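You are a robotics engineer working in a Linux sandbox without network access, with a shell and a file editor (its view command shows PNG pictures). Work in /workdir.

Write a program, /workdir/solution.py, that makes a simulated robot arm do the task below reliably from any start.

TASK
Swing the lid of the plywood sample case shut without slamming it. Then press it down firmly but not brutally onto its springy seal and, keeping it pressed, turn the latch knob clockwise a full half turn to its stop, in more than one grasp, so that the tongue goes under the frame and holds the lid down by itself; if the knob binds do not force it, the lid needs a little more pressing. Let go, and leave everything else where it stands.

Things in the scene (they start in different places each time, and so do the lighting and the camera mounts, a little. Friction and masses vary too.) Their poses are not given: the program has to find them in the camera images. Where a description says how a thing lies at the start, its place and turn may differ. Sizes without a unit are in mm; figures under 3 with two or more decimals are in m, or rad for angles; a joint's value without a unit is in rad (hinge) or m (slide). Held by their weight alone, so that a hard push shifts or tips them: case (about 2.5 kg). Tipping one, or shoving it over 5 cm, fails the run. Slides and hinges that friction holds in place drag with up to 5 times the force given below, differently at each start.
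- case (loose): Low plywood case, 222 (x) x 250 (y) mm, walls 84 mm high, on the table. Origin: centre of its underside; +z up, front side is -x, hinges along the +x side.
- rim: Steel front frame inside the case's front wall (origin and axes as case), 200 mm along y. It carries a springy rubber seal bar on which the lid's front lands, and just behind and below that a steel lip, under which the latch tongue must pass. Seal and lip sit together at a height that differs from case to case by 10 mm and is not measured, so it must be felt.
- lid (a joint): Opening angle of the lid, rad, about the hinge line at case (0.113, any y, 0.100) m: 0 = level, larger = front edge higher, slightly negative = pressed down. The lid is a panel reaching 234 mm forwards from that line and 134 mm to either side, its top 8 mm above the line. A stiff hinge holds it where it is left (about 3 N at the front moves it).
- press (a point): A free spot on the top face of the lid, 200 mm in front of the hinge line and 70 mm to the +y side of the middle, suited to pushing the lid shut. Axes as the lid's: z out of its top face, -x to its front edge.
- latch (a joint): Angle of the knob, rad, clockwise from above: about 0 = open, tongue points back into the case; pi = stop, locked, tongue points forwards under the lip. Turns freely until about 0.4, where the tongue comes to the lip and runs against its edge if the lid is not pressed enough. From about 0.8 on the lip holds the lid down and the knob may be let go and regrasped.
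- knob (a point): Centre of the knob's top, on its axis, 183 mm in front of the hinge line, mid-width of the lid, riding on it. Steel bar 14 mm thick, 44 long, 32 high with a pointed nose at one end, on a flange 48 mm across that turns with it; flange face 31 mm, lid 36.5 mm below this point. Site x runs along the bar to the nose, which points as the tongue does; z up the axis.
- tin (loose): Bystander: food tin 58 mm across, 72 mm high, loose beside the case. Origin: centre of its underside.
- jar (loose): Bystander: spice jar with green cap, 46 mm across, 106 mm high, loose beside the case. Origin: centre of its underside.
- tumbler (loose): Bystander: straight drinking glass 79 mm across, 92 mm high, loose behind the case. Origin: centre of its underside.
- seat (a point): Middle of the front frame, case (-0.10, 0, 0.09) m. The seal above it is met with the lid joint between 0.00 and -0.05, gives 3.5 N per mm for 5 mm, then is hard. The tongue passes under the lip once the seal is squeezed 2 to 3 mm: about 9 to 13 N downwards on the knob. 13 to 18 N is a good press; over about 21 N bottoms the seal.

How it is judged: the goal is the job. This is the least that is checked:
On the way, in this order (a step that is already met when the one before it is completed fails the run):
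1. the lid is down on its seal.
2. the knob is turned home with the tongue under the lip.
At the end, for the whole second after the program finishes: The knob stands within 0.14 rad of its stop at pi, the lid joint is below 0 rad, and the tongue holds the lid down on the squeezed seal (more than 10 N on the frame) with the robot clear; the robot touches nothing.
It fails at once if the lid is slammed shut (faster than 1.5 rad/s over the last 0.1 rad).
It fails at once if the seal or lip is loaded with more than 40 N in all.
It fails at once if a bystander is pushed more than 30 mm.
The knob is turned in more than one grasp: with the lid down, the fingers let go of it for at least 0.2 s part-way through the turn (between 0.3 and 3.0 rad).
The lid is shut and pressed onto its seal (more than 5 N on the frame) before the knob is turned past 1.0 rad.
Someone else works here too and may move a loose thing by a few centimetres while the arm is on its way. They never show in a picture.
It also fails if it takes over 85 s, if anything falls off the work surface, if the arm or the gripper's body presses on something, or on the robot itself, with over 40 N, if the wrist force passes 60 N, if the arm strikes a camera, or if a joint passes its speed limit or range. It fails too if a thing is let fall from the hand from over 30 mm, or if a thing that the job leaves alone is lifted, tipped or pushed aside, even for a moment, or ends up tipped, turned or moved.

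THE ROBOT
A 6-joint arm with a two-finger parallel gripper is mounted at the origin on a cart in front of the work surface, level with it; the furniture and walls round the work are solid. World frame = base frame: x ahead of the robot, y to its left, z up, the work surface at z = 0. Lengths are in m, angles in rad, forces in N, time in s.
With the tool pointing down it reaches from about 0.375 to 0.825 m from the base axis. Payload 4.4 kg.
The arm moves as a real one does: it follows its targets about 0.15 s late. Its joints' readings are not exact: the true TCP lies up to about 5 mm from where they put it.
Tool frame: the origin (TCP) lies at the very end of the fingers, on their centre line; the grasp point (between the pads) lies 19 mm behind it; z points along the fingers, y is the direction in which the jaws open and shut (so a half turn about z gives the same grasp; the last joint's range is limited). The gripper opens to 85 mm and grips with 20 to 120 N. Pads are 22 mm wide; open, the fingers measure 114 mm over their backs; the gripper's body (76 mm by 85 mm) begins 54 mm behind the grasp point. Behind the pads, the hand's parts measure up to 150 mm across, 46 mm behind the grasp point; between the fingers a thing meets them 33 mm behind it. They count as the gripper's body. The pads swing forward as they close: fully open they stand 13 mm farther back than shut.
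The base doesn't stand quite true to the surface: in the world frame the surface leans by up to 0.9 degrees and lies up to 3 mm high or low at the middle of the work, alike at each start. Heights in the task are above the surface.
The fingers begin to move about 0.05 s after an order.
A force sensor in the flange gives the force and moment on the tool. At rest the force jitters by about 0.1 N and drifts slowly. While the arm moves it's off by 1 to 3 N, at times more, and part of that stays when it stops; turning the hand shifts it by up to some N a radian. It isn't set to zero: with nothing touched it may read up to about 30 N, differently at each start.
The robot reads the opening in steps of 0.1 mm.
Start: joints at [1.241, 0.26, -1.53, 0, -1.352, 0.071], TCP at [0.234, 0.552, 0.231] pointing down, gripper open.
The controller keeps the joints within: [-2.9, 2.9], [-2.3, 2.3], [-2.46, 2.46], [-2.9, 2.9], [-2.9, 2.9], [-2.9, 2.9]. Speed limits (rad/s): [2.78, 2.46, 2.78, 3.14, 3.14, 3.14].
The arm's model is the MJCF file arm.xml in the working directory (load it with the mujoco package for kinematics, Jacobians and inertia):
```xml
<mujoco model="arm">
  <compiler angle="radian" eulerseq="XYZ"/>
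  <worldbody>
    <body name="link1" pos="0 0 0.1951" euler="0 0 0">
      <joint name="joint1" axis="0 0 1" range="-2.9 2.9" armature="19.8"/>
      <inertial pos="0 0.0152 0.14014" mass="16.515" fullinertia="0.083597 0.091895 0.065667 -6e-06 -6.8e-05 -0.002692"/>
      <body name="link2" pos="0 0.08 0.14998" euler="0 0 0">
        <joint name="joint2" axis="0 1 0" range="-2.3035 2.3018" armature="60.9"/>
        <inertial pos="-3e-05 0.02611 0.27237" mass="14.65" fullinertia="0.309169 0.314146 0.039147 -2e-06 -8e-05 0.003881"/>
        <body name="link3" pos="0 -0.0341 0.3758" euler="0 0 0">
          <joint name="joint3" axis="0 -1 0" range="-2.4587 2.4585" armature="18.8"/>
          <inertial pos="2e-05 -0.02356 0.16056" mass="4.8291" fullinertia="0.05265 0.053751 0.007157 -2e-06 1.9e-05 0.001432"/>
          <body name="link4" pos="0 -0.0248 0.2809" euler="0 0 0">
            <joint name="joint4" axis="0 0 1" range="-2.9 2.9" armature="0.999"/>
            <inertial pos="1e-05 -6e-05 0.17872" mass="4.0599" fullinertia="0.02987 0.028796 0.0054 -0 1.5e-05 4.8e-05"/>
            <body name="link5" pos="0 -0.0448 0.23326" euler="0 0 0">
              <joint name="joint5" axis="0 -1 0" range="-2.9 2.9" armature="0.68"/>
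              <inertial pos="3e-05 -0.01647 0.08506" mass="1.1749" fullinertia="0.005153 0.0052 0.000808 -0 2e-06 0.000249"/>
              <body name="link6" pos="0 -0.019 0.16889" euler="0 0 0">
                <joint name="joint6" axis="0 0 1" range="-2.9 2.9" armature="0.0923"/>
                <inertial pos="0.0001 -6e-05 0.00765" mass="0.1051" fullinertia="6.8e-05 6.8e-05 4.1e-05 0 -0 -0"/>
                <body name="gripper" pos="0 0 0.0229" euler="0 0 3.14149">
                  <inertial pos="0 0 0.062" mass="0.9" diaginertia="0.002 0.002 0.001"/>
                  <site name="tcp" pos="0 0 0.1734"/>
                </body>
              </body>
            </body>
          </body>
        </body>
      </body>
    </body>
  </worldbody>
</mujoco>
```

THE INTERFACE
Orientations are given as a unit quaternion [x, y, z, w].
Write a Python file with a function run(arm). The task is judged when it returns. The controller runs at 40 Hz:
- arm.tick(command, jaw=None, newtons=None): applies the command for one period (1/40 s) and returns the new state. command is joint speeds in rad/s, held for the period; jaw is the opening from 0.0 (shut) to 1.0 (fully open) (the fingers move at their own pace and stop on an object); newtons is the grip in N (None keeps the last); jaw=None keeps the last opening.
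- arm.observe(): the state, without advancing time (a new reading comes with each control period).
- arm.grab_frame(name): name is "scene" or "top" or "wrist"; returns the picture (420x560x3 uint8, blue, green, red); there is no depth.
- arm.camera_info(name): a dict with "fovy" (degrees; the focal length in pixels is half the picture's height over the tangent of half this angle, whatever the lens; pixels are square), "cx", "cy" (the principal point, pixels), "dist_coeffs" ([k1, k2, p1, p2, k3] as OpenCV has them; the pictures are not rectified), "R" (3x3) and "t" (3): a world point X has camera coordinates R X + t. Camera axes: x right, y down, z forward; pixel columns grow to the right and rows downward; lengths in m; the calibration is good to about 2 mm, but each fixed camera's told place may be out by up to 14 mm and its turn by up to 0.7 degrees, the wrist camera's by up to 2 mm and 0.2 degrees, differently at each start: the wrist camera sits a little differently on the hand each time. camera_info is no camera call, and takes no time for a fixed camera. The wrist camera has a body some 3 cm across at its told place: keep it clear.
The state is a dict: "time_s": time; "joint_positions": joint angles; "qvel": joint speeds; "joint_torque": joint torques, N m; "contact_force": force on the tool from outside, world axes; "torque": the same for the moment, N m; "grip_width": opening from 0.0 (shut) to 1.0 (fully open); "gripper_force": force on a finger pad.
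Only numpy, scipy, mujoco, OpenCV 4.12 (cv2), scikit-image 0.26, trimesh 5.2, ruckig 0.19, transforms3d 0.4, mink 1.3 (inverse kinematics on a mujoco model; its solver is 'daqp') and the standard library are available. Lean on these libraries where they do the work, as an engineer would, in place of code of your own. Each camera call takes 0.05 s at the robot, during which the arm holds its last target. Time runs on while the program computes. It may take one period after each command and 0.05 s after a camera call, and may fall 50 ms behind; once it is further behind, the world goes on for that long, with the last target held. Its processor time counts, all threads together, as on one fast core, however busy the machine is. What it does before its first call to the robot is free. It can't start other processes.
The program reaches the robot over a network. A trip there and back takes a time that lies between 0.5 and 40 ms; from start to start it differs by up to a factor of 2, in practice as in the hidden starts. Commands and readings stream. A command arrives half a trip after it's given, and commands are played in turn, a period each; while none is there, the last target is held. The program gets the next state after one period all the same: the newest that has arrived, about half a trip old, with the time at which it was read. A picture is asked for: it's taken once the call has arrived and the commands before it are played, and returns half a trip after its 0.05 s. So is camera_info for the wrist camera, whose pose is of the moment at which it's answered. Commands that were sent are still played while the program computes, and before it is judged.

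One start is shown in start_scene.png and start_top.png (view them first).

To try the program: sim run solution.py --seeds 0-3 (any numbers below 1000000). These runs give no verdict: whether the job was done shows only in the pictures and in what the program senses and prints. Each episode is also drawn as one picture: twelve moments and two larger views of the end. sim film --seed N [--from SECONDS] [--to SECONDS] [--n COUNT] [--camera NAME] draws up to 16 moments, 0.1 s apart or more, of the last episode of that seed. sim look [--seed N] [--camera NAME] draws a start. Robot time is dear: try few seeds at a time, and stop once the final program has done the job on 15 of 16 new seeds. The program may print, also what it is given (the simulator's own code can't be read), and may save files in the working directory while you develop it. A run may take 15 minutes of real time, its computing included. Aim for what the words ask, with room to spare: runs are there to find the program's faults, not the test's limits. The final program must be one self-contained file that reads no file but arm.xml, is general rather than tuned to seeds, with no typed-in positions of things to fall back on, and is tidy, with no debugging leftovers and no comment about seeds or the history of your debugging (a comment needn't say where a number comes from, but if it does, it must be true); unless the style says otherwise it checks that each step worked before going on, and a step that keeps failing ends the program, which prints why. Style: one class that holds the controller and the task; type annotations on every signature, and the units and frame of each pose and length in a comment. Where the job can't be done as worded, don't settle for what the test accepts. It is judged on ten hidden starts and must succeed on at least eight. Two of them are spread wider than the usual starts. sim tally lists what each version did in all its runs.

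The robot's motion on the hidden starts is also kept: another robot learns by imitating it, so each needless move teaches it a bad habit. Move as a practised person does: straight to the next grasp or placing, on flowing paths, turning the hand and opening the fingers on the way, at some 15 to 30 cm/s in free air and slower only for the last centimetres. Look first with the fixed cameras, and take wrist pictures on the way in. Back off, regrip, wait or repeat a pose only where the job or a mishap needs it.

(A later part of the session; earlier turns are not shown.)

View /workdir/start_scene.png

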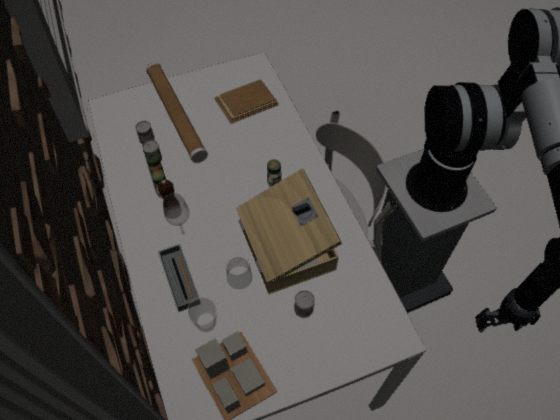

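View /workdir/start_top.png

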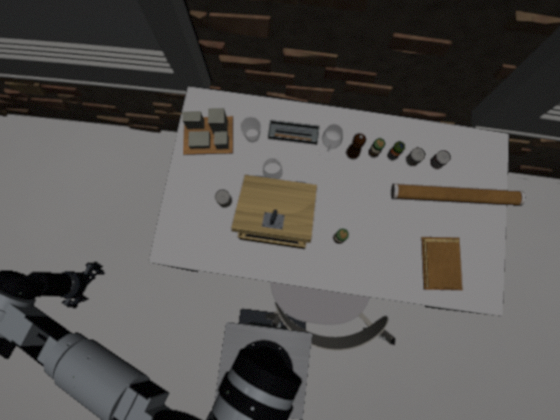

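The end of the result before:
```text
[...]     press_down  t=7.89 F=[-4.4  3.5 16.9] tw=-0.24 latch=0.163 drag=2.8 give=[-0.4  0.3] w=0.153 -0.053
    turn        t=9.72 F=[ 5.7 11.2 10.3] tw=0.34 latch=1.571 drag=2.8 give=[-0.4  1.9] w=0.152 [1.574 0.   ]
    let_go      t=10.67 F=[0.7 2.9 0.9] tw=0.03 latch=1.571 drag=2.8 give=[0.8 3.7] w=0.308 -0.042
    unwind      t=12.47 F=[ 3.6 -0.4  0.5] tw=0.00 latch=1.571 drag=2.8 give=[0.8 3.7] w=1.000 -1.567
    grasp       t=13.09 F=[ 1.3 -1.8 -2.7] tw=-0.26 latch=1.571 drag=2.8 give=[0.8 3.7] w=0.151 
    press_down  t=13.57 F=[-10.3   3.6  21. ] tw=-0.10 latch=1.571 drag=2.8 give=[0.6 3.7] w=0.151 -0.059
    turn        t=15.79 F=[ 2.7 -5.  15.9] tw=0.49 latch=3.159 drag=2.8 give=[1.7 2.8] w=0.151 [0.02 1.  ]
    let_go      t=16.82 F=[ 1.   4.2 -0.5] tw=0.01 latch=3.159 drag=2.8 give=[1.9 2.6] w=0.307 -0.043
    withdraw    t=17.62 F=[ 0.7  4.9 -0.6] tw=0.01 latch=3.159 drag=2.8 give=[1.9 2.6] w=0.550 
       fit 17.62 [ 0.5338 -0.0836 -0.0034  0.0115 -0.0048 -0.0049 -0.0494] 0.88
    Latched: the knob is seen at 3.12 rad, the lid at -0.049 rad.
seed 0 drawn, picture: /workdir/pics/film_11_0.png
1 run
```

View /workdir/pics/film_11_0.png

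```bash
cd /workdir; cat > dev/lg.py <<'E'
import sys,glob,pickle,numpy as np
np.set_printoptions(precision=1,suppress=True,linewidth=200,floatmode='fixed')
L=pickle.load(open(sorted(glob.glob('dev/r_*'))[int(sys.argv[1])],'rb'))
a,b,n=float(sys.argv[2]),float(sys.argv[3]),int(sys.argv[4]);T=L['t']
for i in range(1,len(T),n):
    r=T[i];t=r['s']['time_s']
    if a<=t<=b:print(f"{t:.2f} {r['ph'][:7]:7s}",r['p']*1e3,(r['tp']-r['p'])*1e3,'v%.0f'%(np.linalg.norm(r['p']-T[i-1]['p'])*1e3/max(t-T[i-1]['s']['time_s'],.01)),'F',r['F'],f"tw{r['tw']:.2f} h{r['hand']:.3f} w{r['s']['grip_width']:.3f} g{r['s']['gripper_force']:.0f}")
E
python dev/lg.py -1 0 17 3
```

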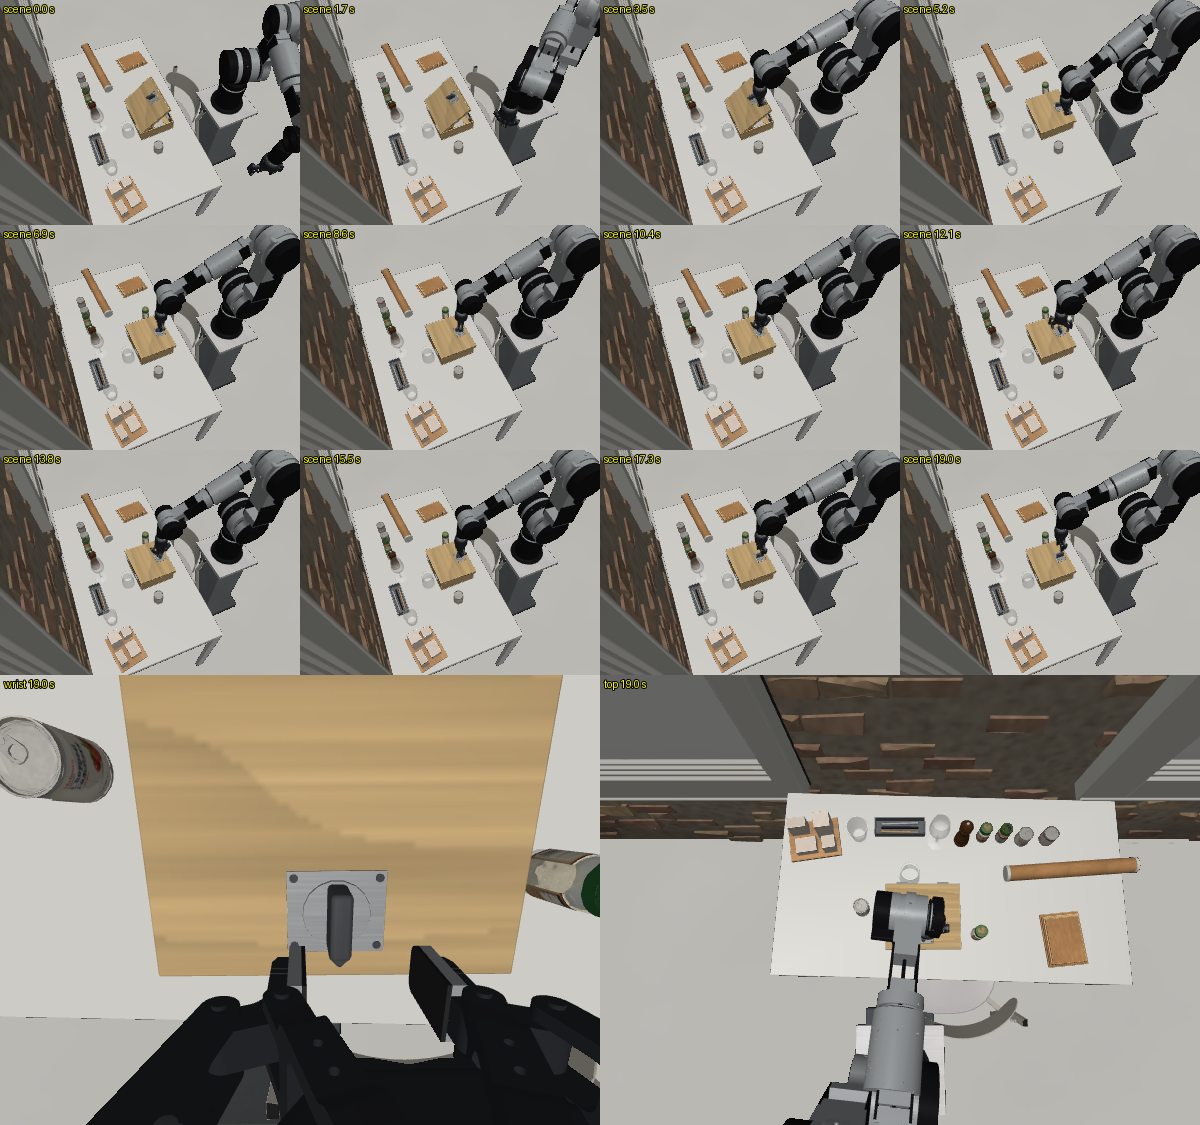

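```text
0.23 reach_l [234.0 552.1 230.7] [ 0.5 -1.0  0.7] v0 F [-0.0 -0.0 -0.2] tw-0.00 h-1.252 w1.000 g0
0.30 reach_l [234.0 552.1 230.7] [ 2.5 -5.0  3.3] v0 F [-0.1 -0.1 -0.0] tw0.00 h-1.252 w0.935 g0
0.38 reach_l [234.0 552.1 230.9] [  5.9 -12.1   7.7] v6 F [-0.2  0.1 -0.0] tw0.00 h-1.252 w0.817 g0
0.45 reach_l [235.8 551.4 233.0] [  9.3 -21.5  11.8] v57 F [-0.8  0.5 -0.6] tw0.01 h-1.256 w0.692 g0
0.53 reach_l [239.2 545.1 237.0] [ 12.7 -28.7  15.5] v133 F [-0.6  1.1 -1.3] tw0.00 h-1.254 w0.560 g0
0.60 reach_l [244.3 534.2 242.6] [ 16.2 -34.6  18.8] v199 F [-1.1  1.5 -1.5] tw-0.00 h-1.248 w0.424 g0
0.68 reach_l [251.1 520.1 250.4] [ 18.9 -38.7  20.0] v249 F [-1.4  1.5 -0.8] tw-0.00 h-1.240 w0.283 g0
0.75 reach_l [259.5 504.0 260.2] [ 20.3 -40.9  18.6] v286 F [-1.4  0.6 -0.6] tw-0.01 h-1.228 w0.144 g0
0.82 reach_l [268.9 486.5 270.8] [ 20.7 -42.1  15.8] v304 F [-1.4  0.8 -0.5] tw0.00 h-1.212 w0.014 g0
0.90 reach_l [278.8 468.4 280.8] [ 20.9 -42.6  13.1] v307 F [-0.5  0.6 -0.3] tw-0.01 h-1.192 w0.000 g0
0.97 reach_l [288.9 449.8 289.7] [ 21.0 -43.0  10.9] v304 F [-1.0  0.5 -0.6] tw0.00 h-1.167 w0.000 g0
1.05 reach_l [299.0 431.1 297.3] [ 21.2 -43.2   9.5] v301 F [-0.1  1.2 -0.6] tw0.00 h-1.138 w0.000 g0
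1.12 reach_l [309.1 412.1 304.0] [ 21.5 -43.3   8.5] v300 F [-0.8  1.5 -0.4] tw-0.00 h-1.106 w0.000 g0
1.20 reach_l [319.4 393.0 310.1] [ 21.7 -43.4   7.7] v300 F [-0.1  1.2 -0.6] tw-0.00 h-1.071 w0.000 g0
1.27 reach_l [329.8 373.8 315.7] [ 21.9 -43.5   6.8] v301 F [-1.0  1.0 -0.0] tw-0.00 h-1.031 w0.000 g0
1.35 reach_l [340.3 354.5 321.0] [ 22.0 -43.7   5.8] v301 F [-1.5  1.5 -0.7] tw0.00 h-0.988 w0.000 g0
1.43 reach_l [350.8 335.2 325.9] [ 22.1 -43.8   4.7] v301 F [-0.8  2.4 -1.2] tw-0.00 h-0.943 w0.000 g0
1.50 reach_l [361.5 315.7 330.3] [ 22.2 -43.9   3.5] v301 F [-1.0  2.2 -0.6] tw-0.00 h-0.894 w0.000 g0
1.57 reach_l [372.1 296.2 334.2] [ 22.2 -44.0   2.4] v302 F [-1.0  2.5 -0.1] tw-0.00 h-0.843 w0.000 g0
1.65 reach_l [382.9 276.5 337.6] [ 22.2 -44.0   1.2] v302 F [-0.3  3.5 -0.3] tw-0.00 h-0.789 w0.000 g0
1.73 reach_l [393.6 256.8 340.5] [ 22.2 -44.1  -0.1] v302 F [-0.9  2.5 -0.4] tw-0.00 h-0.732 w0.000 g0
1.80 reach_l [404.0 236.8 342.2] [ 22.5 -43.9  -0.8] v302 F [-0.9  3.2 -0.6] tw0.00 h-0.671 w0.000 g0
1.88 reach_l [413.8 216.5 342.6] [ 23.2 -43.4  -0.9] v302 F [ 0.1  2.9 -0.3] tw-0.00 h-0.608 w0.000 g0
1.95 reach_l [423.2 195.9 342.6] [ 24.4 -42.7  -1.4] v301 F [ 0.6  3.2 -0.7] tw-0.00 h-0.543 w0.000 g0
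2.02 reach_l [432.6 175.4 343.0] [ 30.2 -51.6  -4.0] v299 F [-0.2  3.4 -0.9] tw-0.00 h-0.477 w0.000 g0
2.18 reach_l [453.6 131.7 343.2] [ 23.8 -38.9 -10.0] v256 F [ 0.2  2.6 -0.1] tw-0.00 h-0.330 w0.000 g0
2.26 reach_l [460.3 116.0 341.2] [ 26.6 -44.7 -14.1] v243 F [-1.1  4.8  0.2] tw0.01 h-0.277 w0.000 g0
2.33 reach_l [469.9  96.7 337.5] [ 25.9 -45.8 -17.6] v312 F [0.6 5.7 0.3] tw-0.00 h-0.216 w0.000 g0
2.41 reach_l [479.6  75.0 331.9] [ 24.3 -43.7 -21.2] v327 F [-0.1  4.3 -0.5] tw0.01 h-0.153 w0.000 g0
2.48 reach_l [488.7  53.8 324.8] [ 21.8 -40.2 -25.7] v318 F [ 0.3  4.0 -0.6] tw0.01 h-0.095 w0.000 g0
2.56 reach_l [497.2  34.1 315.9] [ 17.4 -34.4 -29.9] v306 F [-0.4  3.7  0.3] tw0.01 h-0.046 w0.000 g0
2.63 reach_l [505.4  16.4 306.2] [ 10.8 -31.1 -43.6] v280 F [ 0.8  3.9 -0.2] tw0.00 h-0.017 w0.000 g0
2.78 reach_l [516.3 -10.8 280.0] [ -1.4  -6.5 -30.0] v239 F [ 2.4  3.7 -1.3] tw0.00 h0.010 w0.000 g0
2.86 reach_l [515.2 -16.5 266.5] [ -1.5  -0.8 -23.2] v177 F [ 0.5  3.6 -0.6] tw0.01 h0.012 w0.000 g0
2.93 reach_l [514.1 -18.4 255.7] [ -1.8   1.4 -17.8] v134 F [ 1.5  3.6 -0.4] tw0.00 h0.007 w0.000 g0
3.01 shut_li [512.8 -17.4 247.6] [ -1.6   0.8 -12.2] v99 F [-0.7  0.0  0.1] tw0.00 h0.003 w0.000 g0
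3.08 shut_li [511.8 -16.6 242.0] [-3.2  0.1 -9.3] v67 F [0.8 0.6 0.1] tw-0.01 h-0.000 w0.000 g0
3.16 shut_li [510.8 -16.2 238.0] [-4.8 -0.2 -8.0] v53 F [ 0.0  0.1 -0.1] tw-0.01 h-0.002 w0.000 g0
3.23 shut_li [509.2 -15.9 233.9] [-5.7 -0.4 -6.8] v63 F [ 0.1 -0.1  0.5] tw-0.00 h-0.002 w0.000 g0
3.31 shut_li [506.7 -15.8 229.4] [-5.8 -0.4 -5.4] v70 F [0.2 0.4 0.2] tw-0.00 h-0.002 w0.000 g0
3.38 shut_li [503.8 -15.9 225.5] [-6.9 -0.4 -6.7] v60 F [-0.3  0.5  3.5] tw-0.01 h-0.002 w-0.000 g2
3.46 shut_li [501.4 -15.9 222.6] [-10.0  -0.3 -11.4] v49 F [0.4 1.5 4.2] tw-0.00 h-0.001 w-0.000 g2
3.53 shut_li [498.5 -15.9 219.0] [-12.8  -0.2 -16.7] v71 F [1.9 2.7 3.6] tw-0.01 h-0.001 w-0.000 g2
3.61 shut_li [494.1 -16.0 213.2] [-13.6  -0.0 -19.9] v112 F [2.9 2.7 2.7] tw-0.03 h-0.001 w-0.000 g2
3.68 shut_li [488.2 -16.3 205.2] [-12.5   0.3 -21.3] v138 F [3.7 2.1 2.0] tw-0.02 h-0.001 w-0.000 g2
3.76 shut_li [482.4 -16.6 196.4] [-10.9   0.7 -22.1] v142 F [3.8 1.8 2.3] tw-0.02 h-0.001 w-0.000 g2
3.83 shut_li [477.2 -16.8 187.2] [ -9.5   1.1 -22.7] v139 F [3.1 2.0 2.7] tw-0.01 h-0.000 w-0.000 g2
3.91 shut_li [472.8 -17.1 177.7] [ -8.3   1.4 -23.2] v140 F [2.2 3.0 3.1] tw-0.02 h0.000 w-0.000 g2
3.98 shut_li [469.0 -17.3 168.0] [ -7.3   1.7 -23.7] v135 F [-0.2  3.7  3.7] tw-0.02 h0.001 w-0.000 g2
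4.06 shut_li [466.1 -17.4 159.0] [ -6.5   2.0 -24.9] v124 F [-1.0  3.1  4.2] tw-0.02 h0.003 w-0.000 g2
4.13 shut_li [463.8 -17.5 149.7] [ -5.6   2.1 -24.8] v131 F [-1.5  0.9  4.5] tw-0.01 h0.004 w-0.000 g2
4.21 shut_li [461.6 -17.2 139.5] [ -4.3   1.9 -21.7] v143 F [-1.8 -1.5  4.0] tw0.01 h0.003 w0.000 g2
4.28 shut_li [459.6 -16.7 129.0] [ -2.7   1.5 -16.2] v139 F [ 0.8 -2.9  3.2] tw0.01 h0.002 w0.000 g2
4.36 shut_li [457.7 -16.3 119.8] [-1.0  1.0 -9.8] v116 F [ 1.9 -1.1  2.1] tw0.01 h0.001 w0.000 g1
4.43 shut_li [456.4 -16.0 113.0] [ 0.3  0.7 -4.0] v80 F [ 1.7 -0.0  2.5] tw0.01 h0.000 w0.000 g1
4.51 shut_li [455.7 -15.5 109.1] [ 0.9  0.2 -0.9] v40 F [ 1.6 -1.5  3.1] tw0.00 h0.000 w0.000 g1
4.58 shut_li [455.7 -15.3 107.8] [ 0.8  0.1 -0.6] v8 F [-1.2 -1.6  3.2] tw-0.01 h0.000 w0.000 g2
4.66 shut_li [456.2 -15.2 107.6] [ 0.3  0.0 -1.2] v9 F [-3.3 -0.4  3.7] tw-0.01 h0.000 w0.000 g2
4.73 shut_li [456.7 -15.1 107.2] [-0.2 -0.1 -1.8] v7 F [-3.2 -0.3  3.9] tw-0.01 h0.000 w0.000 g2
4.81 shut_li [456.9 -15.1 106.8] [-0.5 -0.1 -2.2] v6 F [-3.2 -0.4  3.3] tw-0.01 h0.000 w0.000 g2
4.88 shut_li [457.1 -15.1 106.4] [-0.7 -0.1 -2.7] v6 F [-3.2 -0.2  3.4] tw-0.01 h-0.000 w0.000 g2
4.96 shut_li [457.3 -15.1 106.0] [-0.9 -0.1 -3.2] v6 F [-3.2  0.3  3.1] tw-0.00 h-0.000 w-0.000 g2
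5.03 shut_li [457.5 -15.0 105.6] [-1.2 -0.1 -3.7] v6 F [-3.4  0.0  3.2] tw-0.01 h-0.000 w-0.000 g2
5.11 shut_li [457.6 -15.0 104.9] [-1.3 -0.1 -3.9] v11 F [-3.5 -0.1  3.6] tw-0.01 h-0.000 w-0.000 g2
5.18 shut_li [457.6 -15.0 103.8] [-1.3 -0.1 -3.7] v17 F [-3.4 -0.3  3.7] tw0.00 h-0.000 w-0.000 g2
5.26 shut_li [457.5 -15.0 102.4] [-1.2 -0.1 -3.2] v19 F [-1.1 -0.1  4.1] tw-0.00 h0.000 w-0.000 g2
5.33 shut_li [457.5 -15.0 101.0] [-1.1 -0.1 -2.8] v17 F [1.2 0.5 3.1] tw0.00 h0.000 w-0.000 g2
5.41 shut_li [457.4 -15.0  99.9] [-1.1 -0.1 -2.5] v14 F [2.3 1.2 5.2] tw0.01 h0.000 w-0.000 g3
5.48 reach_k [457.4 -15.0  99.0] [-1.1 -0.1 -1.8] v10 F [1.9 0.5 9.1] tw0.00 h0.000 w-0.000 g5
5.56 reach_k [457.4 -15.0  98.4] [-1.1 -0.2  2.8] v8 F [ 0.3  0.7 12.3] tw0.00 h-0.000 w0.027 g7
5.63 reach_k [457.3 -15.0  98.2] [-0.9 -0.6 11.0] v1 F [-1.3  2.3 14.9] tw0.01 h-0.000 w0.155 g7
5.71 reach_k [456.9 -15.0  98.3] [-0.4 -2.2 22.6] v13 F [0.1 2.4 7.0] tw0.02 h-0.000 w0.287 g1
5.78 reach_k [451.8 -15.2 100.4] [ 5.0 -5.7 34.9] v97 F [ 0.6  0.2 -0.0] tw-0.00 h-0.000 w0.419 g0
5.86 reach_k [447.9 -15.6 108.0] [  9.5 -11.7  40.8] v137 F [-0.1  0.8 -1.4] tw-0.01 h-0.001 w0.541 g0
5.93 reach_k [449.3 -17.8 121.9] [  8.8 -18.9  38.6] v211 F [ 0.1  0.6 -0.4] tw-0.00 h-0.005 w0.550 g0
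6.01 reach_k [452.7 -23.0 138.1] [  6.6 -26.8  29.3] v236 F [-0.0  1.5  0.3] tw0.00 h-0.006 w0.550 g0
6.08 reach_k [456.1 -32.0 153.1] [  4.8 -38.0   8.2] v240 F [ 0.0  1.7 -0.1] tw-0.00 h-0.008 w0.550 g0
6.24 reach_k [460.6 -61.5 166.3] [  1.6 -20.2 -23.9] v166 F [-0.7 -1.1  0.9] tw0.00 h0.000 w0.550 g0
6.32 reach_k [463.7 -70.7 164.3] [ -0.9 -14.8 -34.0] v148 F [-2.5  0.2  1.3] tw0.01 h0.060 w0.550 g0
6.39 reach_k [469.1 -78.6 156.4] [ -6.0  -8.6 -35.7] v176 F [-0.5  0.4  1.2] tw0.01 h0.117 w0.550 g0
6.47 reach_k [469.0 -84.1 142.9] [ -5.7  -3.8 -29.2] v201 F [-1.6  0.5  0.3] tw0.01 h0.144 w0.550 g0
6.54 reach_k [466.5 -86.5 129.1] [ -3.2  -1.5 -19.5] v179 F [-1.6  0.2 -0.4] tw0.01 h0.155 w0.550 g0
6.62 grasp   [464.5 -87.2 118.2] [-1.2 -0.9 -9.4] v130 F [-1.4  0.6 -0.5] tw0.01 h0.159 w0.550 g0
6.69 grasp   [463.2 -87.2 111.5] [ 0.2 -0.9 -2.7] v72 F [ 0.9  0.5 -0.1] tw-0.00 h0.160 w0.522 g0
6.77 grasp   [463.0 -87.2 109.1] [ 0.4 -0.9 -0.3] v15 F [-0.3 -0.0 -0.1] tw0.00 h0.161 w0.394 g0
6.84 grasp   [463.6 -87.4 109.0] [-0.2 -0.7 -0.2] v9 F [-0.5 -0.0  0.2] tw0.00 h0.161 w0.263 g0
6.92 grasp   [464.0 -87.2 109.0] [-0.6 -0.9 -0.2] v4 F [-0.9  3.7  7.8] tw-0.13 h0.162 w0.153 g60
6.99 press_d [463.9 -87.4 109.0] [-0.5 -0.7 -0.2] v2 F [-3.0 -2.8 12.1] tw-0.24 h0.163 w0.153 g60
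7.07 press_d [463.9 -87.4 109.0] [-0.6 -0.7 -0.4] v0 F [-2.7  0.9 12.0] tw-0.23 h0.163 w0.153 g60
7.14 press_d [463.9 -87.4 109.0] [-0.6 -0.7 -0.7] v0 F [-2.7  1.0 11.9] tw-0.23 h0.163 w0.153 g60
7.22 press_d [464.0 -87.5 109.0] [-0.7 -0.7 -0.9] v2 F [-5.7  1.7 12.3] tw-0.23 h0.163 w0.153 g60
7.29 press_d [464.0 -87.5 108.7] [-0.7 -0.6 -0.8] v4 F [-6.8  2.1 13.0] tw-0.24 h0.163 w0.153 g60
7.37 press_d [464.0 -87.5 108.5] [-0.8 -0.6 -0.8] v3 F [-6.0  1.6 14.3] tw-0.24 h0.163 w0.153 g60
7.44 press_d [464.0 -87.5 108.4] [-0.8 -0.6 -0.8] v1 F [-5.7  1.7 14.8] tw-0.24 h0.163 w0.153 g60
7.52 press_d [464.0 -87.5 108.3] [-0.9 -0.6 -0.9] v0 F [-5.1  2.0 14.8] tw-0.24 h0.163 w0.153 g60
7.59 press_d [464.0 -87.5 108.3] [-0.9 -0.5 -1.0] v1 F [-4.9  2.7 15.0] tw-0.24 h0.163 w0.153 g60
7.67 press_d [464.0 -87.5 108.2] [-1.0 -0.5 -1.0] v1 F [-4.7  3.0 15.2] tw-0.24 h0.163 w0.153 g60
7.74 press_d [463.9 -87.5 108.1] [-1.0 -0.5 -1.0] v2 F [-4.5  3.3 15.7] tw-0.24 h0.163 w0.153 g60
7.82 press_d [463.9 -87.5 108.0] [-1.0 -0.4 -1.0] v1 F [-4.5  3.5 16.1] tw-0.24 h0.163 w0.153 g60
7.89 press_d [463.9 -87.5 107.9] [-1.1 -0.4 -1.0] v1 F [-4.4  3.5 16.9] tw-0.24 h0.163 w0.153 g60
7.97 turn    [463.9 -87.5 107.8] [-1.1 -0.3 -0.9] v1 F [-4.4  3.7 17.1] tw-0.24 h0.163 w0.153 g60
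8.04 turn    [463.9 -87.5 107.8] [-1.1 -0.3 -0.9] v0 F [-4.1  3.6 17.4] tw-0.21 h0.165 w0.153 g59
8.12 turn    [464.1 -87.5 107.8] [-1.3 -0.2 -0.9] v3 F [-3.2  2.9 15.9] tw0.07 h0.186 w0.152 g58
8.19 turn    [464.1 -87.5 107.8] [-1.3 -0.2 -0.9] v0 F [-3.8  2.6 15.9] tw0.30 h0.228 w0.152 g58
8.27 turn    [464.1 -87.5 107.8] [-1.3 -0.2 -0.9] v0 F [-3.2  3.2 16.0] tw0.31 h0.273 w0.152 g58
8.34 turn    [464.1 -87.5 107.8] [-1.3 -0.2 -0.9] v0 F [-2.8  3.5 16.0] tw0.30 h0.315 w0.152 g58
8.42 turn    [464.1 -87.5 107.8] [-1.4 -0.2 -0.9] v0 F [-3.0  4.1 15.1] tw0.31 h0.354 w0.152 g58
8.49 turn    [464.1 -87.5 107.8] [-1.4 -0.1 -1.0] v0 F [-2.4  4.9 14.5] tw0.31 h0.393 w0.152 g58
8.57 turn    [464.1 -87.5 107.8] [-1.4 -0.1 -1.0] v0 F [-2.3  5.7 13.8] tw0.31 h0.430 w0.152 g58
8.64 turn    [464.1 -87.5 107.8] [-1.4 -0.0 -1.0] v0 F [-2.4  5.5 12.8] tw0.31 h0.468 w0.152 g58
8.72 turn    [464.1 -87.5 107.9] [-1.4  0.1 -1.0] v0 F [-2.2  6.4 12.2] tw0.31 h0.506 w0.152 g58
8.79 turn    [464.1 -87.4 107.9] [-1.5  0.0 -1.0] v3 F [-1.6  5.1 11.7] tw0.31 h0.544 w0.152 g58
8.87 turn    [464.1 -87.4 107.9] [-1.5  0.0 -1.0] v0 F [-2.4  3.0 11.0] tw0.32 h0.582 w0.152 g58
8.94 turn    [464.1 -87.4 107.9] [-1.5  0.1 -1.0] v0 F [-2.4  2.9 10.0] tw0.31 h0.627 w0.152 g58
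9.02 turn    [464.1 -87.4 107.9] [-1.5  0.1 -1.0] v0 F [-1.9  3.4  9.6] tw0.32 h0.688 w0.152 g58
9.09 turn    [464.1 -87.3 107.9] [-1.5  0.1 -1.0] v0 F [-1.1  4.5  9.3] tw0.32 h0.767 w0.152 g58
9.17 turn    [464.1 -87.3 107.9] [-1.6  0.1 -1.0] v0 F [0.4 5.8 8.8] tw0.33 h0.864 w0.152 g58
9.24 turn    [464.2 -87.3 107.9] [-1.6  0.2 -1.0] v0 F [1.2 6.4 7.6] tw0.34 h0.970 w0.152 g58
9.32 turn    [464.2 -87.3 107.9] [-1.6  0.3 -1.0] v2 F [0.7 8.6 8.9] tw0.35 h1.080 w0.152 g58
9.39 turn    [464.3 -87.3 107.8] [-1.6  0.4 -0.9] v3 F [ 1.9  9.9 15.6] tw0.34 h1.186 w0.152 g59
9.47 turn    [464.3 -87.3 107.9] [-1.6  0.6 -1.0] v1 F [ 1.5 10.3 13.6] tw0.34 h1.282 w0.152 g59
9.54 turn    [464.3 -87.3 107.9] [-1.6  0.7 -1.0] v0 F [ 3.1 10.9 10.9] tw0.34 h1.366 w0.152 g58
9.62 turn    [464.3 -87.3 107.9] [-1.5  0.9 -1.0] v0 F [ 5.0 11.3 11.0] tw0.35 h1.436 w0.152 g58
9.69 turn    [464.3 -87.3 107.9] [-1.4  1.1 -1.0] v0 F [ 5.8 10.8 10.7] tw0.34 h1.492 w0.152 g58
9.77 let_go  [464.3 -87.3 107.9] [-1.3  1.2 -0.9] v0 F [ 5.9 11.9 10.2] tw0.35 h1.533 w0.152 g58
9.84 let_go  [464.3 -87.3 107.9] [-1.2  1.4 -0.7] v0 F [ 6.9 12.1 10.5] tw0.35 h1.557 w0.152 g58
9.92 let_go  [464.3 -87.3 107.9] [-1.1  1.6 -0.5] v0 F [ 6.7 11.9 10.7] tw0.34 h1.568 w0.152 g58
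9.99 let_go  [464.3 -87.3 107.9] [-1.0  1.8 -0.3] v0 F [ 6.7 11.5 10.7] tw0.34 h1.573 w0.152 g58
10.07 let_go  [464.3 -87.3 107.9] [-0.9  1.9 -0.0] v0 F [ 6.4 11.6 10.6] tw0.34 h1.575 w0.152 g58
10.14 let_go  [464.3 -87.3 107.9] [-0.7  2.1  0.2] v0 F [ 6.8 12.0 10.7] tw0.34 h1.576 w0.152 g58
10.22 let_go  [464.3 -87.3 107.9] [-0.6  2.3  0.4] v0 F [ 7.0 12.0 10.6] tw0.35 h1.577 w0.152 g58
10.29 let_go  [464.3 -87.3 107.9] [-0.5  2.5  0.6] v0 F [ 7.1 11.8 10.5] tw0.35 h1.578 w0.152 g58
10.37 let_go  [464.3 -87.3 107.9] [-0.4  2.7  0.8] v0 F [ 7.0 11.7 10.6] tw0.34 h1.579 w0.152 g58
10.44 let_go  [464.3 -87.2 107.9] [-0.2  2.7  1.0] v3 F [7.0 7.6 9.8] tw0.33 h1.579 w0.152 g58
10.52 let_go  [463.9 -86.9 108.1] [0.3 2.5 1.0] v10 F [ 7.3  2.4 -2.3] tw0.27 h1.579 w0.152 g58
10.59 let_go  [463.3 -86.7 108.1] [0.8 2.2 1.0] v8 F [ 3.4  2.8 -4.1] tw0.13 h1.580 w0.180 g0
10.67 let_go  [462.5 -86.2 108.1] [1.6 1.8 0.9] v8 F [0.7 2.9 0.9] tw0.03 h1.580 w0.308 g0
10.74 unwind  [463.2 -85.7 108.6] [0.9 1.2 0.5] v16 F [0.8 3.1 1.2] tw0.03 h1.579 w0.438 g0
10.82 unwind  [464.1 -85.1 109.0] [0.1 0.7 0.0] v14 F [0.1 3.1 1.0] tw0.03 h1.577 w0.569 g0
10.89 unwind  [464.6 -84.6 109.2] [-0.4  0.2 -0.1] v7 F [0.3 3.2 0.9] tw0.03 h1.554 w0.699 g0
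10.97 unwind  [464.7 -84.3 109.1] [-0.5 -0.1 -0.0] v3 F [ 0.8  3.1 -0.1] tw0.03 h1.511 w0.824 g0
11.04 unwind  [464.7 -84.3 109.0] [-0.5 -0.1  0.0] v0 F [0.4 2.6 0.3] tw0.03 h1.442 w0.942 g0
11.12 unwind  [464.7 -84.3 109.0] [-0.5 -0.1  0.0] v0 F [-0.4  2.3  0.0] tw0.02 h1.349 w1.000 g0
11.19 unwind  [464.7 -84.3 109.0] [-0.5 -0.1  0.0] v0 F [-1.1  2.6  0.2] tw0.02 h1.235 w1.000 g0
11.27 unwind  [464.7 -84.3 109.0] [-0.5 -0.1  0.0] v0 F [-1.2  2.2 -0.1] tw0.01 h1.101 w1.000 g0
11.34 unwind  [464.7 -84.3 109.0] [-0.5 -0.1  0.0] v0 F [-1.0  1.6  0.2] tw0.02 h0.950 w1.000 g0
11.42 unwind  [464.7 -84.3 109.0] [-0.5 -0.1  0.0] v0 F [-0.5  0.6  0.1] tw0.01 h0.785 w1.000 g0
11.49 unwind  [464.7 -84.3 109.0] [-0.5 -0.1  0.0] v0 F [-1.0  0.8 -0.7] tw0.01 h0.609 w1.000 g0
11.57 unwind  [464.7 -84.3 109.0] [-0.5 -0.1  0.0] v0 F [-0.2  0.1 -0.3] tw0.00 h0.424 w1.000 g0
11.64 unwind  [464.7 -84.3 109.0] [-0.5 -0.1  0.0] v0 F [-0.6 -0.2  1.2] tw0.00 h0.233 w1.000 g0
11.72 unwind  [464.7 -84.3 109.0] [-0.5 -0.1  0.0] v0 F [ 0.2 -1.3  0.8] tw-0.00 h0.039 w1.000 g0
11.79 unwind  [464.7 -84.3 109.0] [-0.5 -0.1  0.0] v0 F [ 0.5 -1.5  0.2] tw-0.00 h-0.155 w1.000 g0
11.87 unwind  [464.7 -84.3 109.0] [-0.5 -0.1  0.0] v0 F [ 0.2 -1.7  0.3] tw-0.00 h-0.347 w1.000 g0
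11.94 unwind  [464.7 -84.3 109.0] [-0.5 -0.1  0.0] v0 F [ 2.2 -1.7  0.3] tw-0.01 h-0.534 w1.000 g0
12.02 unwind  [464.7 -84.3 109.0] [-0.5 -0.1  0.0] v0 F [ 1.8 -2.1 -0.2] tw-0.00 h-0.714 w1.000 g0
12.09 unwind  [464.7 -84.3 109.0] [-0.5 -0.1  0.0] v0 F [ 2.6 -1.7  0.3] tw-0.01 h-0.883 w1.000 g0
12.17 unwind  [464.7 -84.3 109.0] [-0.5 -0.1  0.0] v0 F [ 2.9 -1.9 -0.3] tw-0.01 h-1.039 w1.000 g0
12.24 unwind  [464.7 -84.3 109.0] [-0.5 -0.1  0.0] v0 F [ 3.1 -1.4  0.7] tw-0.00 h-1.179 w1.000 g0
12.32 unwind  [464.7 -84.3 109.0] [-0.5 -0.1  0.0] v0 F [ 3.3 -0.8  0.1] tw-0.01 h-1.300 w1.000 g0
12.39 unwind  [464.7 -84.3 109.0] [-0.5 -0.1  0.0] v0 F [ 3.4 -1.0  0.4] tw0.00 h-1.400 w1.000 g0
12.47 unwind  [464.7 -84.3 109.0] [-0.5 -0.1  0.0] v0 F [ 3.6 -0.4  0.5] tw0.00 h-1.476 w1.000 g0
12.54 grasp   [464.7 -84.3 109.0] [-0.5 -0.1  0.0] v0 F [ 0.5 -0.2  0.0] tw-0.00 h-1.525 w1.000 g0
12.62 grasp   [464.7 -84.3 109.0] [-0.5 -0.1  0.0] v0 F [ 0.1 -0.2 -0.0] tw-0.00 h-1.548 w0.896 g0
12.69 grasp   [464.7 -84.3 109.0] [-0.5 -0.1  0.0] v0 F [-0.2 -0.3 -0.1] tw-0.00 h-1.558 w0.775 g0
12.77 grasp   [464.2 -84.2 109.0] [-0.0 -0.2  0.1] v11 F [0.2 0.1 0.1] tw-0.00 h-1.562 w0.648 g0
12.84 grasp   [464.0 -84.2 109.0] [ 0.2 -0.2  0.1] v0 F [0.5 0.3 0.0] tw-0.00 h-1.564 w0.515 g0
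12.92 grasp   [464.1 -84.0 109.0] [ 0.1 -0.4  0.1] v4 F [ 0.1 -0.3  0.1] tw-0.00 h-1.565 w0.377 g0
12.99 grasp   [464.4 -83.8 109.2] [-0.2 -0.6 -0.2] v10 F [-0.1 -0.5  0.1] tw0.01 h-1.566 w0.237 g0
13.07 grasp   [464.3 -83.7 109.5] [-0.1 -0.7 -0.5] v3 F [ 0.8 -1.2  0.6] tw-0.19 h-1.566 w0.151 g61
13.14 press_d [464.3 -83.7 109.6] [-0.1 -0.7 -0.7] v0 F [-0.1 -2.6 -9.5] tw-0.25 h-1.566 w0.151 g60
13.22 press_d [464.3 -83.8 109.6] [-0.2 -0.6 -1.3] v3 F [-0.2 -0.5 -9.5] tw-0.25 h-1.566 w0.151 g60
13.29 press_d [464.3 -83.9 109.6] [-0.2 -0.5 -1.8] v0 F [ -0.1   0.7 -10.4] tw-0.20 h-1.566 w0.151 g60
13.37 press_d [464.3 -83.9 109.6] [-0.3 -0.5 -2.4] v2 F [ -1.1   0.9 -10.1] tw-0.26 h-1.567 w0.151 g60
13.44 press_d [465.8 -84.1 109.6] [-1.8 -0.3 -2.9] v29 F [-6.4 -0.1 -9.1] tw-0.18 h-1.568 w0.151 g60
13.52 press_d [466.4 -84.2 109.0] [-2.5 -0.2 -2.8] v11 F [-10.4   2.6  15.4] tw-0.09 h-1.569 w0.151 g64
13.59 turn    [466.4 -84.2 108.3] [-2.6 -0.2 -2.3] v8 F [-10.4   3.6  22.0] tw-0.11 h-1.569 w0.151 g65
13.67 turn    [466.4 -84.2 108.0] [-2.7 -0.1 -2.1] v1 F [-10.1   3.7  27.6] tw-0.12 h-1.569 w0.151 g66
13.74 turn    [466.3 -84.2 108.1] [-2.8 -0.0 -2.2] v2 F [-8.6  3.8 23.5] tw-0.01 h-1.565 w0.151 g64
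13.82 turn    [466.4 -84.2 108.2] [-2.9  0.0 -2.2] v1 F [-6.4  3.8 15.9] tw0.29 h-1.536 w0.151 g63
13.89 turn    [466.5 -84.2 108.1] [-3.1  0.1 -2.2] v3 F [-5.1  5.0 18.2] tw0.30 h-1.482 w0.151 g64
13.97 turn    [466.8 -84.2 108.2] [-3.4  0.2 -2.3] v4 F [-3.8  4.6 17.8] tw0.31 h-1.402 w0.151 g64
14.04 turn    [467.1 -84.3 108.2] [-3.7  0.3 -2.3] v4 F [-0.7  4.3 17.0] tw0.31 h-1.304 w0.151 g63
14.12 turn    [467.4 -84.3 108.2] [-4.0  0.3 -2.3] v4 F [ 2.0  2.1 15.9] tw0.32 h-1.196 w0.151 g63
14.19 turn    [467.7 -84.4 108.3] [-4.3  0.4 -2.3] v4 F [ 4.9 -1.0 14.3] tw0.33 h-1.086 w0.151 g63
14.27 turn    [467.9 -84.5 108.3] [-4.5  0.5 -2.4] v4 F [ 6.6 -4.5 12.5] tw0.34 h-0.974 w0.151 g63
14.34 turn    [468.0 -84.6 108.3] [-4.4  0.6 -2.4] v0 F [ 8.2 -2.2 11.9] tw0.33 h-0.862 w0.151 g63
14.42 turn    [468.0 -84.6 108.3] [-4.3  0.5 -2.4] v0 F [ 7.4 -3.1 12.7] tw0.34 h-0.750 w0.151 g63
14.49 turn    [468.0 -84.6 108.3] [-4.2  0.5 -2.4] v0 F [ 7.4 -3.5 13.6] tw0.33 h-0.637 w0.151 g63
14.57 turn    [468.0 -84.6 108.3] [-4.1  0.5 -2.4] v0 F [ 6.3 -4.6 14.5] tw0.34 h-0.527 w0.151 g63
14.64 turn    [468.0 -84.6 108.3] [-4.0  0.4 -2.4] v0 F [ 5.9 -5.4 15.0] tw0.34 h-0.424 w0.151 g63
14.72 turn    [468.0 -84.7 108.3] [-3.9  0.4 -2.4] v0 F [ 5.2 -5.4 16.4] tw0.33 h-0.333 w0.151 g63
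14.79 turn    [468.0 -84.9 108.3] [-3.8  0.5 -2.4] v2 F [ 6.9 -4.2 14.9] tw0.33 h-0.256 w0.151 g63
14.87 turn    [468.0 -84.9 108.4] [-3.7  0.5 -2.4] v0 F [ 5.7 -4.7 13.9] tw0.33 h-0.193 w0.151 g63
14.94 turn    [467.9 -84.9 108.3] [-3.6  0.4 -2.4] v0 F [ 4.9 -5.6 14.4] tw0.32 h-0.144 w0.151 g63
15.02 turn    [467.9 -84.9 108.3] [-3.5  0.4 -2.4] v0 F [ 3.7 -5.5 15.3] tw0.33 h-0.110 w0.151 g63
15.09 turn    [467.9 -84.9 108.3] [-3.5  0.3 -2.4] v0 F [ 3.0 -5.5 15.8] tw0.32 h-0.089 w0.151 g63
15.17 turn    [467.9 -84.9 108.3] [-3.4  0.2 -2.4] v0 F [ 2.7 -6.6 15.5] tw0.33 h-0.074 w0.151 g63
15.24 turn    [467.9 -84.9 108.3] [-3.4  0.1 -2.4] v0 F [ 3.3 -5.8 16.0] tw0.32 h-0.061 w0.151 g63
15.32 turn    [467.9 -84.9 108.3] [-3.3  0.1 -2.4] v0 F [ 3.1 -6.4 15.7] tw0.32 h-0.050 w0.151 g63
15.39 turn    [467.9 -84.9 108.3] [-3.3  0.0 -2.4] v0 F [ 3.0 -7.6 15.0] tw0.32 h-0.038 w0.151 g63
15.47 turn    [467.9 -84.9 108.3] [-3.2 -0.1 -2.3] v0 F [ 2.0 -5.5 15.6] tw0.33 h-0.027 w0.151 g63
15.54 turn    [467.9 -84.9 108.3] [-3.2 -0.1 -2.4] v0 F [ 2.0 -7.1 15.7] tw0.33 h-0.016 w0.151 g63
15.62 turn    [467.9 -84.9 108.3] [-3.1 -0.3 -2.3] v1 F [ 3.1 -7.2 15.8] tw0.32 h-0.005 w0.151 g63
15.69 turn    [467.9 -84.9 108.3] [-3.1 -0.3 -2.3] v0 F [ 3.3 -5.5 15.6] tw0.31 h0.006 w0.151 g63
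15.77 turn    [467.9 -84.9 108.3] [-3.0 -0.4 -2.3] v0 F [ 3.1 -6.3 16.0] tw0.40 h0.017 w0.151 g63
15.84 let_go  [467.9 -84.9 108.3] [-3.0 -0.5 -2.2] v0 F [ 1.5 -2.7 16.1] tw0.66 h0.027 w0.151 g64
15.92 let_go  [467.9 -84.9 108.3] [-2.9 -0.5 -1.9] v0 F [ 1.2 -2.7 16.4] tw0.80 h0.030 w0.151 g64
15.99 let_go  [467.9 -84.9 108.3] [-2.9 -0.5 -1.6] v0 F [ 1.5 -2.9 16.4] tw0.40 h0.021 w0.151 g63
16.07 let_go  [467.9 -84.9 108.3] [-2.9 -0.5 -1.2] v0 F [ 1.5 -3.4 16.6] tw0.18 h0.017 w0.151 g63
16.14 let_go  [467.9 -84.9 108.3] [-2.8 -0.5 -0.9] v0 F [ 1.4 -3.0 16.7] tw0.12 h0.016 w0.151 g63
16.22 let_go  [467.8 -84.9 108.4] [-2.8 -0.6 -0.6] v4 F [ 2.1 -3.2 14.3] tw0.11 h0.016 w0.151 g63
16.29 let_go  [467.9 -84.9 108.8] [-2.7 -0.6 -0.7] v5 F [ 4.0 -4.0 10.6] tw0.11 h0.016 w0.151 g63
16.37 let_go  [467.9 -85.0 109.1] [-2.7 -0.5 -0.8] v4 F [ 3.3 -1.4  9.0] tw0.12 h0.015 w0.151 g62
16.44 let_go  [467.9 -85.0 109.2] [-2.7 -0.5 -0.7] v1 F [3.3 0.4 7.9] tw0.12 h0.015 w0.151 g62
16.52 let_go  [467.9 -85.0 109.2] [-2.7 -0.5 -0.6] v1 F [4.0 0.3 7.7] tw0.12 h0.015 w0.151 g62
16.59 let_go  [467.9 -85.0 109.3] [-2.6 -0.5 -0.5] v1 F [4.5 0.2 7.3] tw0.12 h0.015 w0.151 g62
16.67 let_go  [467.9 -85.0 109.4] [-2.6 -0.6 -0.6] v2 F [4.4 0.1 6.5] tw0.12 h0.015 w0.151 g62
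16.74 let_go  [467.7 -84.9 109.5] [-2.4 -0.6 -0.6] v7 F [3.5 1.8 1.8] tw0.08 h0.015 w0.179 g0
16.82 let_go  [466.5 -84.8 109.2] [-1.2 -0.8 -0.3] v16 F [ 1.0  4.2 -0.5] tw0.01 h0.015 w0.307 g0
16.89 withdra [466.0 -84.7 109.0] [-0.7 -0.8  2.5] v5 F [1.7 4.2 0.4] tw-0.01 h0.015 w0.437 g0
16.97 withdra [465.6 -84.7 109.2] [-0.3 -0.9  8.8] v9 F [1.5 3.6 0.0] tw-0.00 h0.015 w0.546 g0
```

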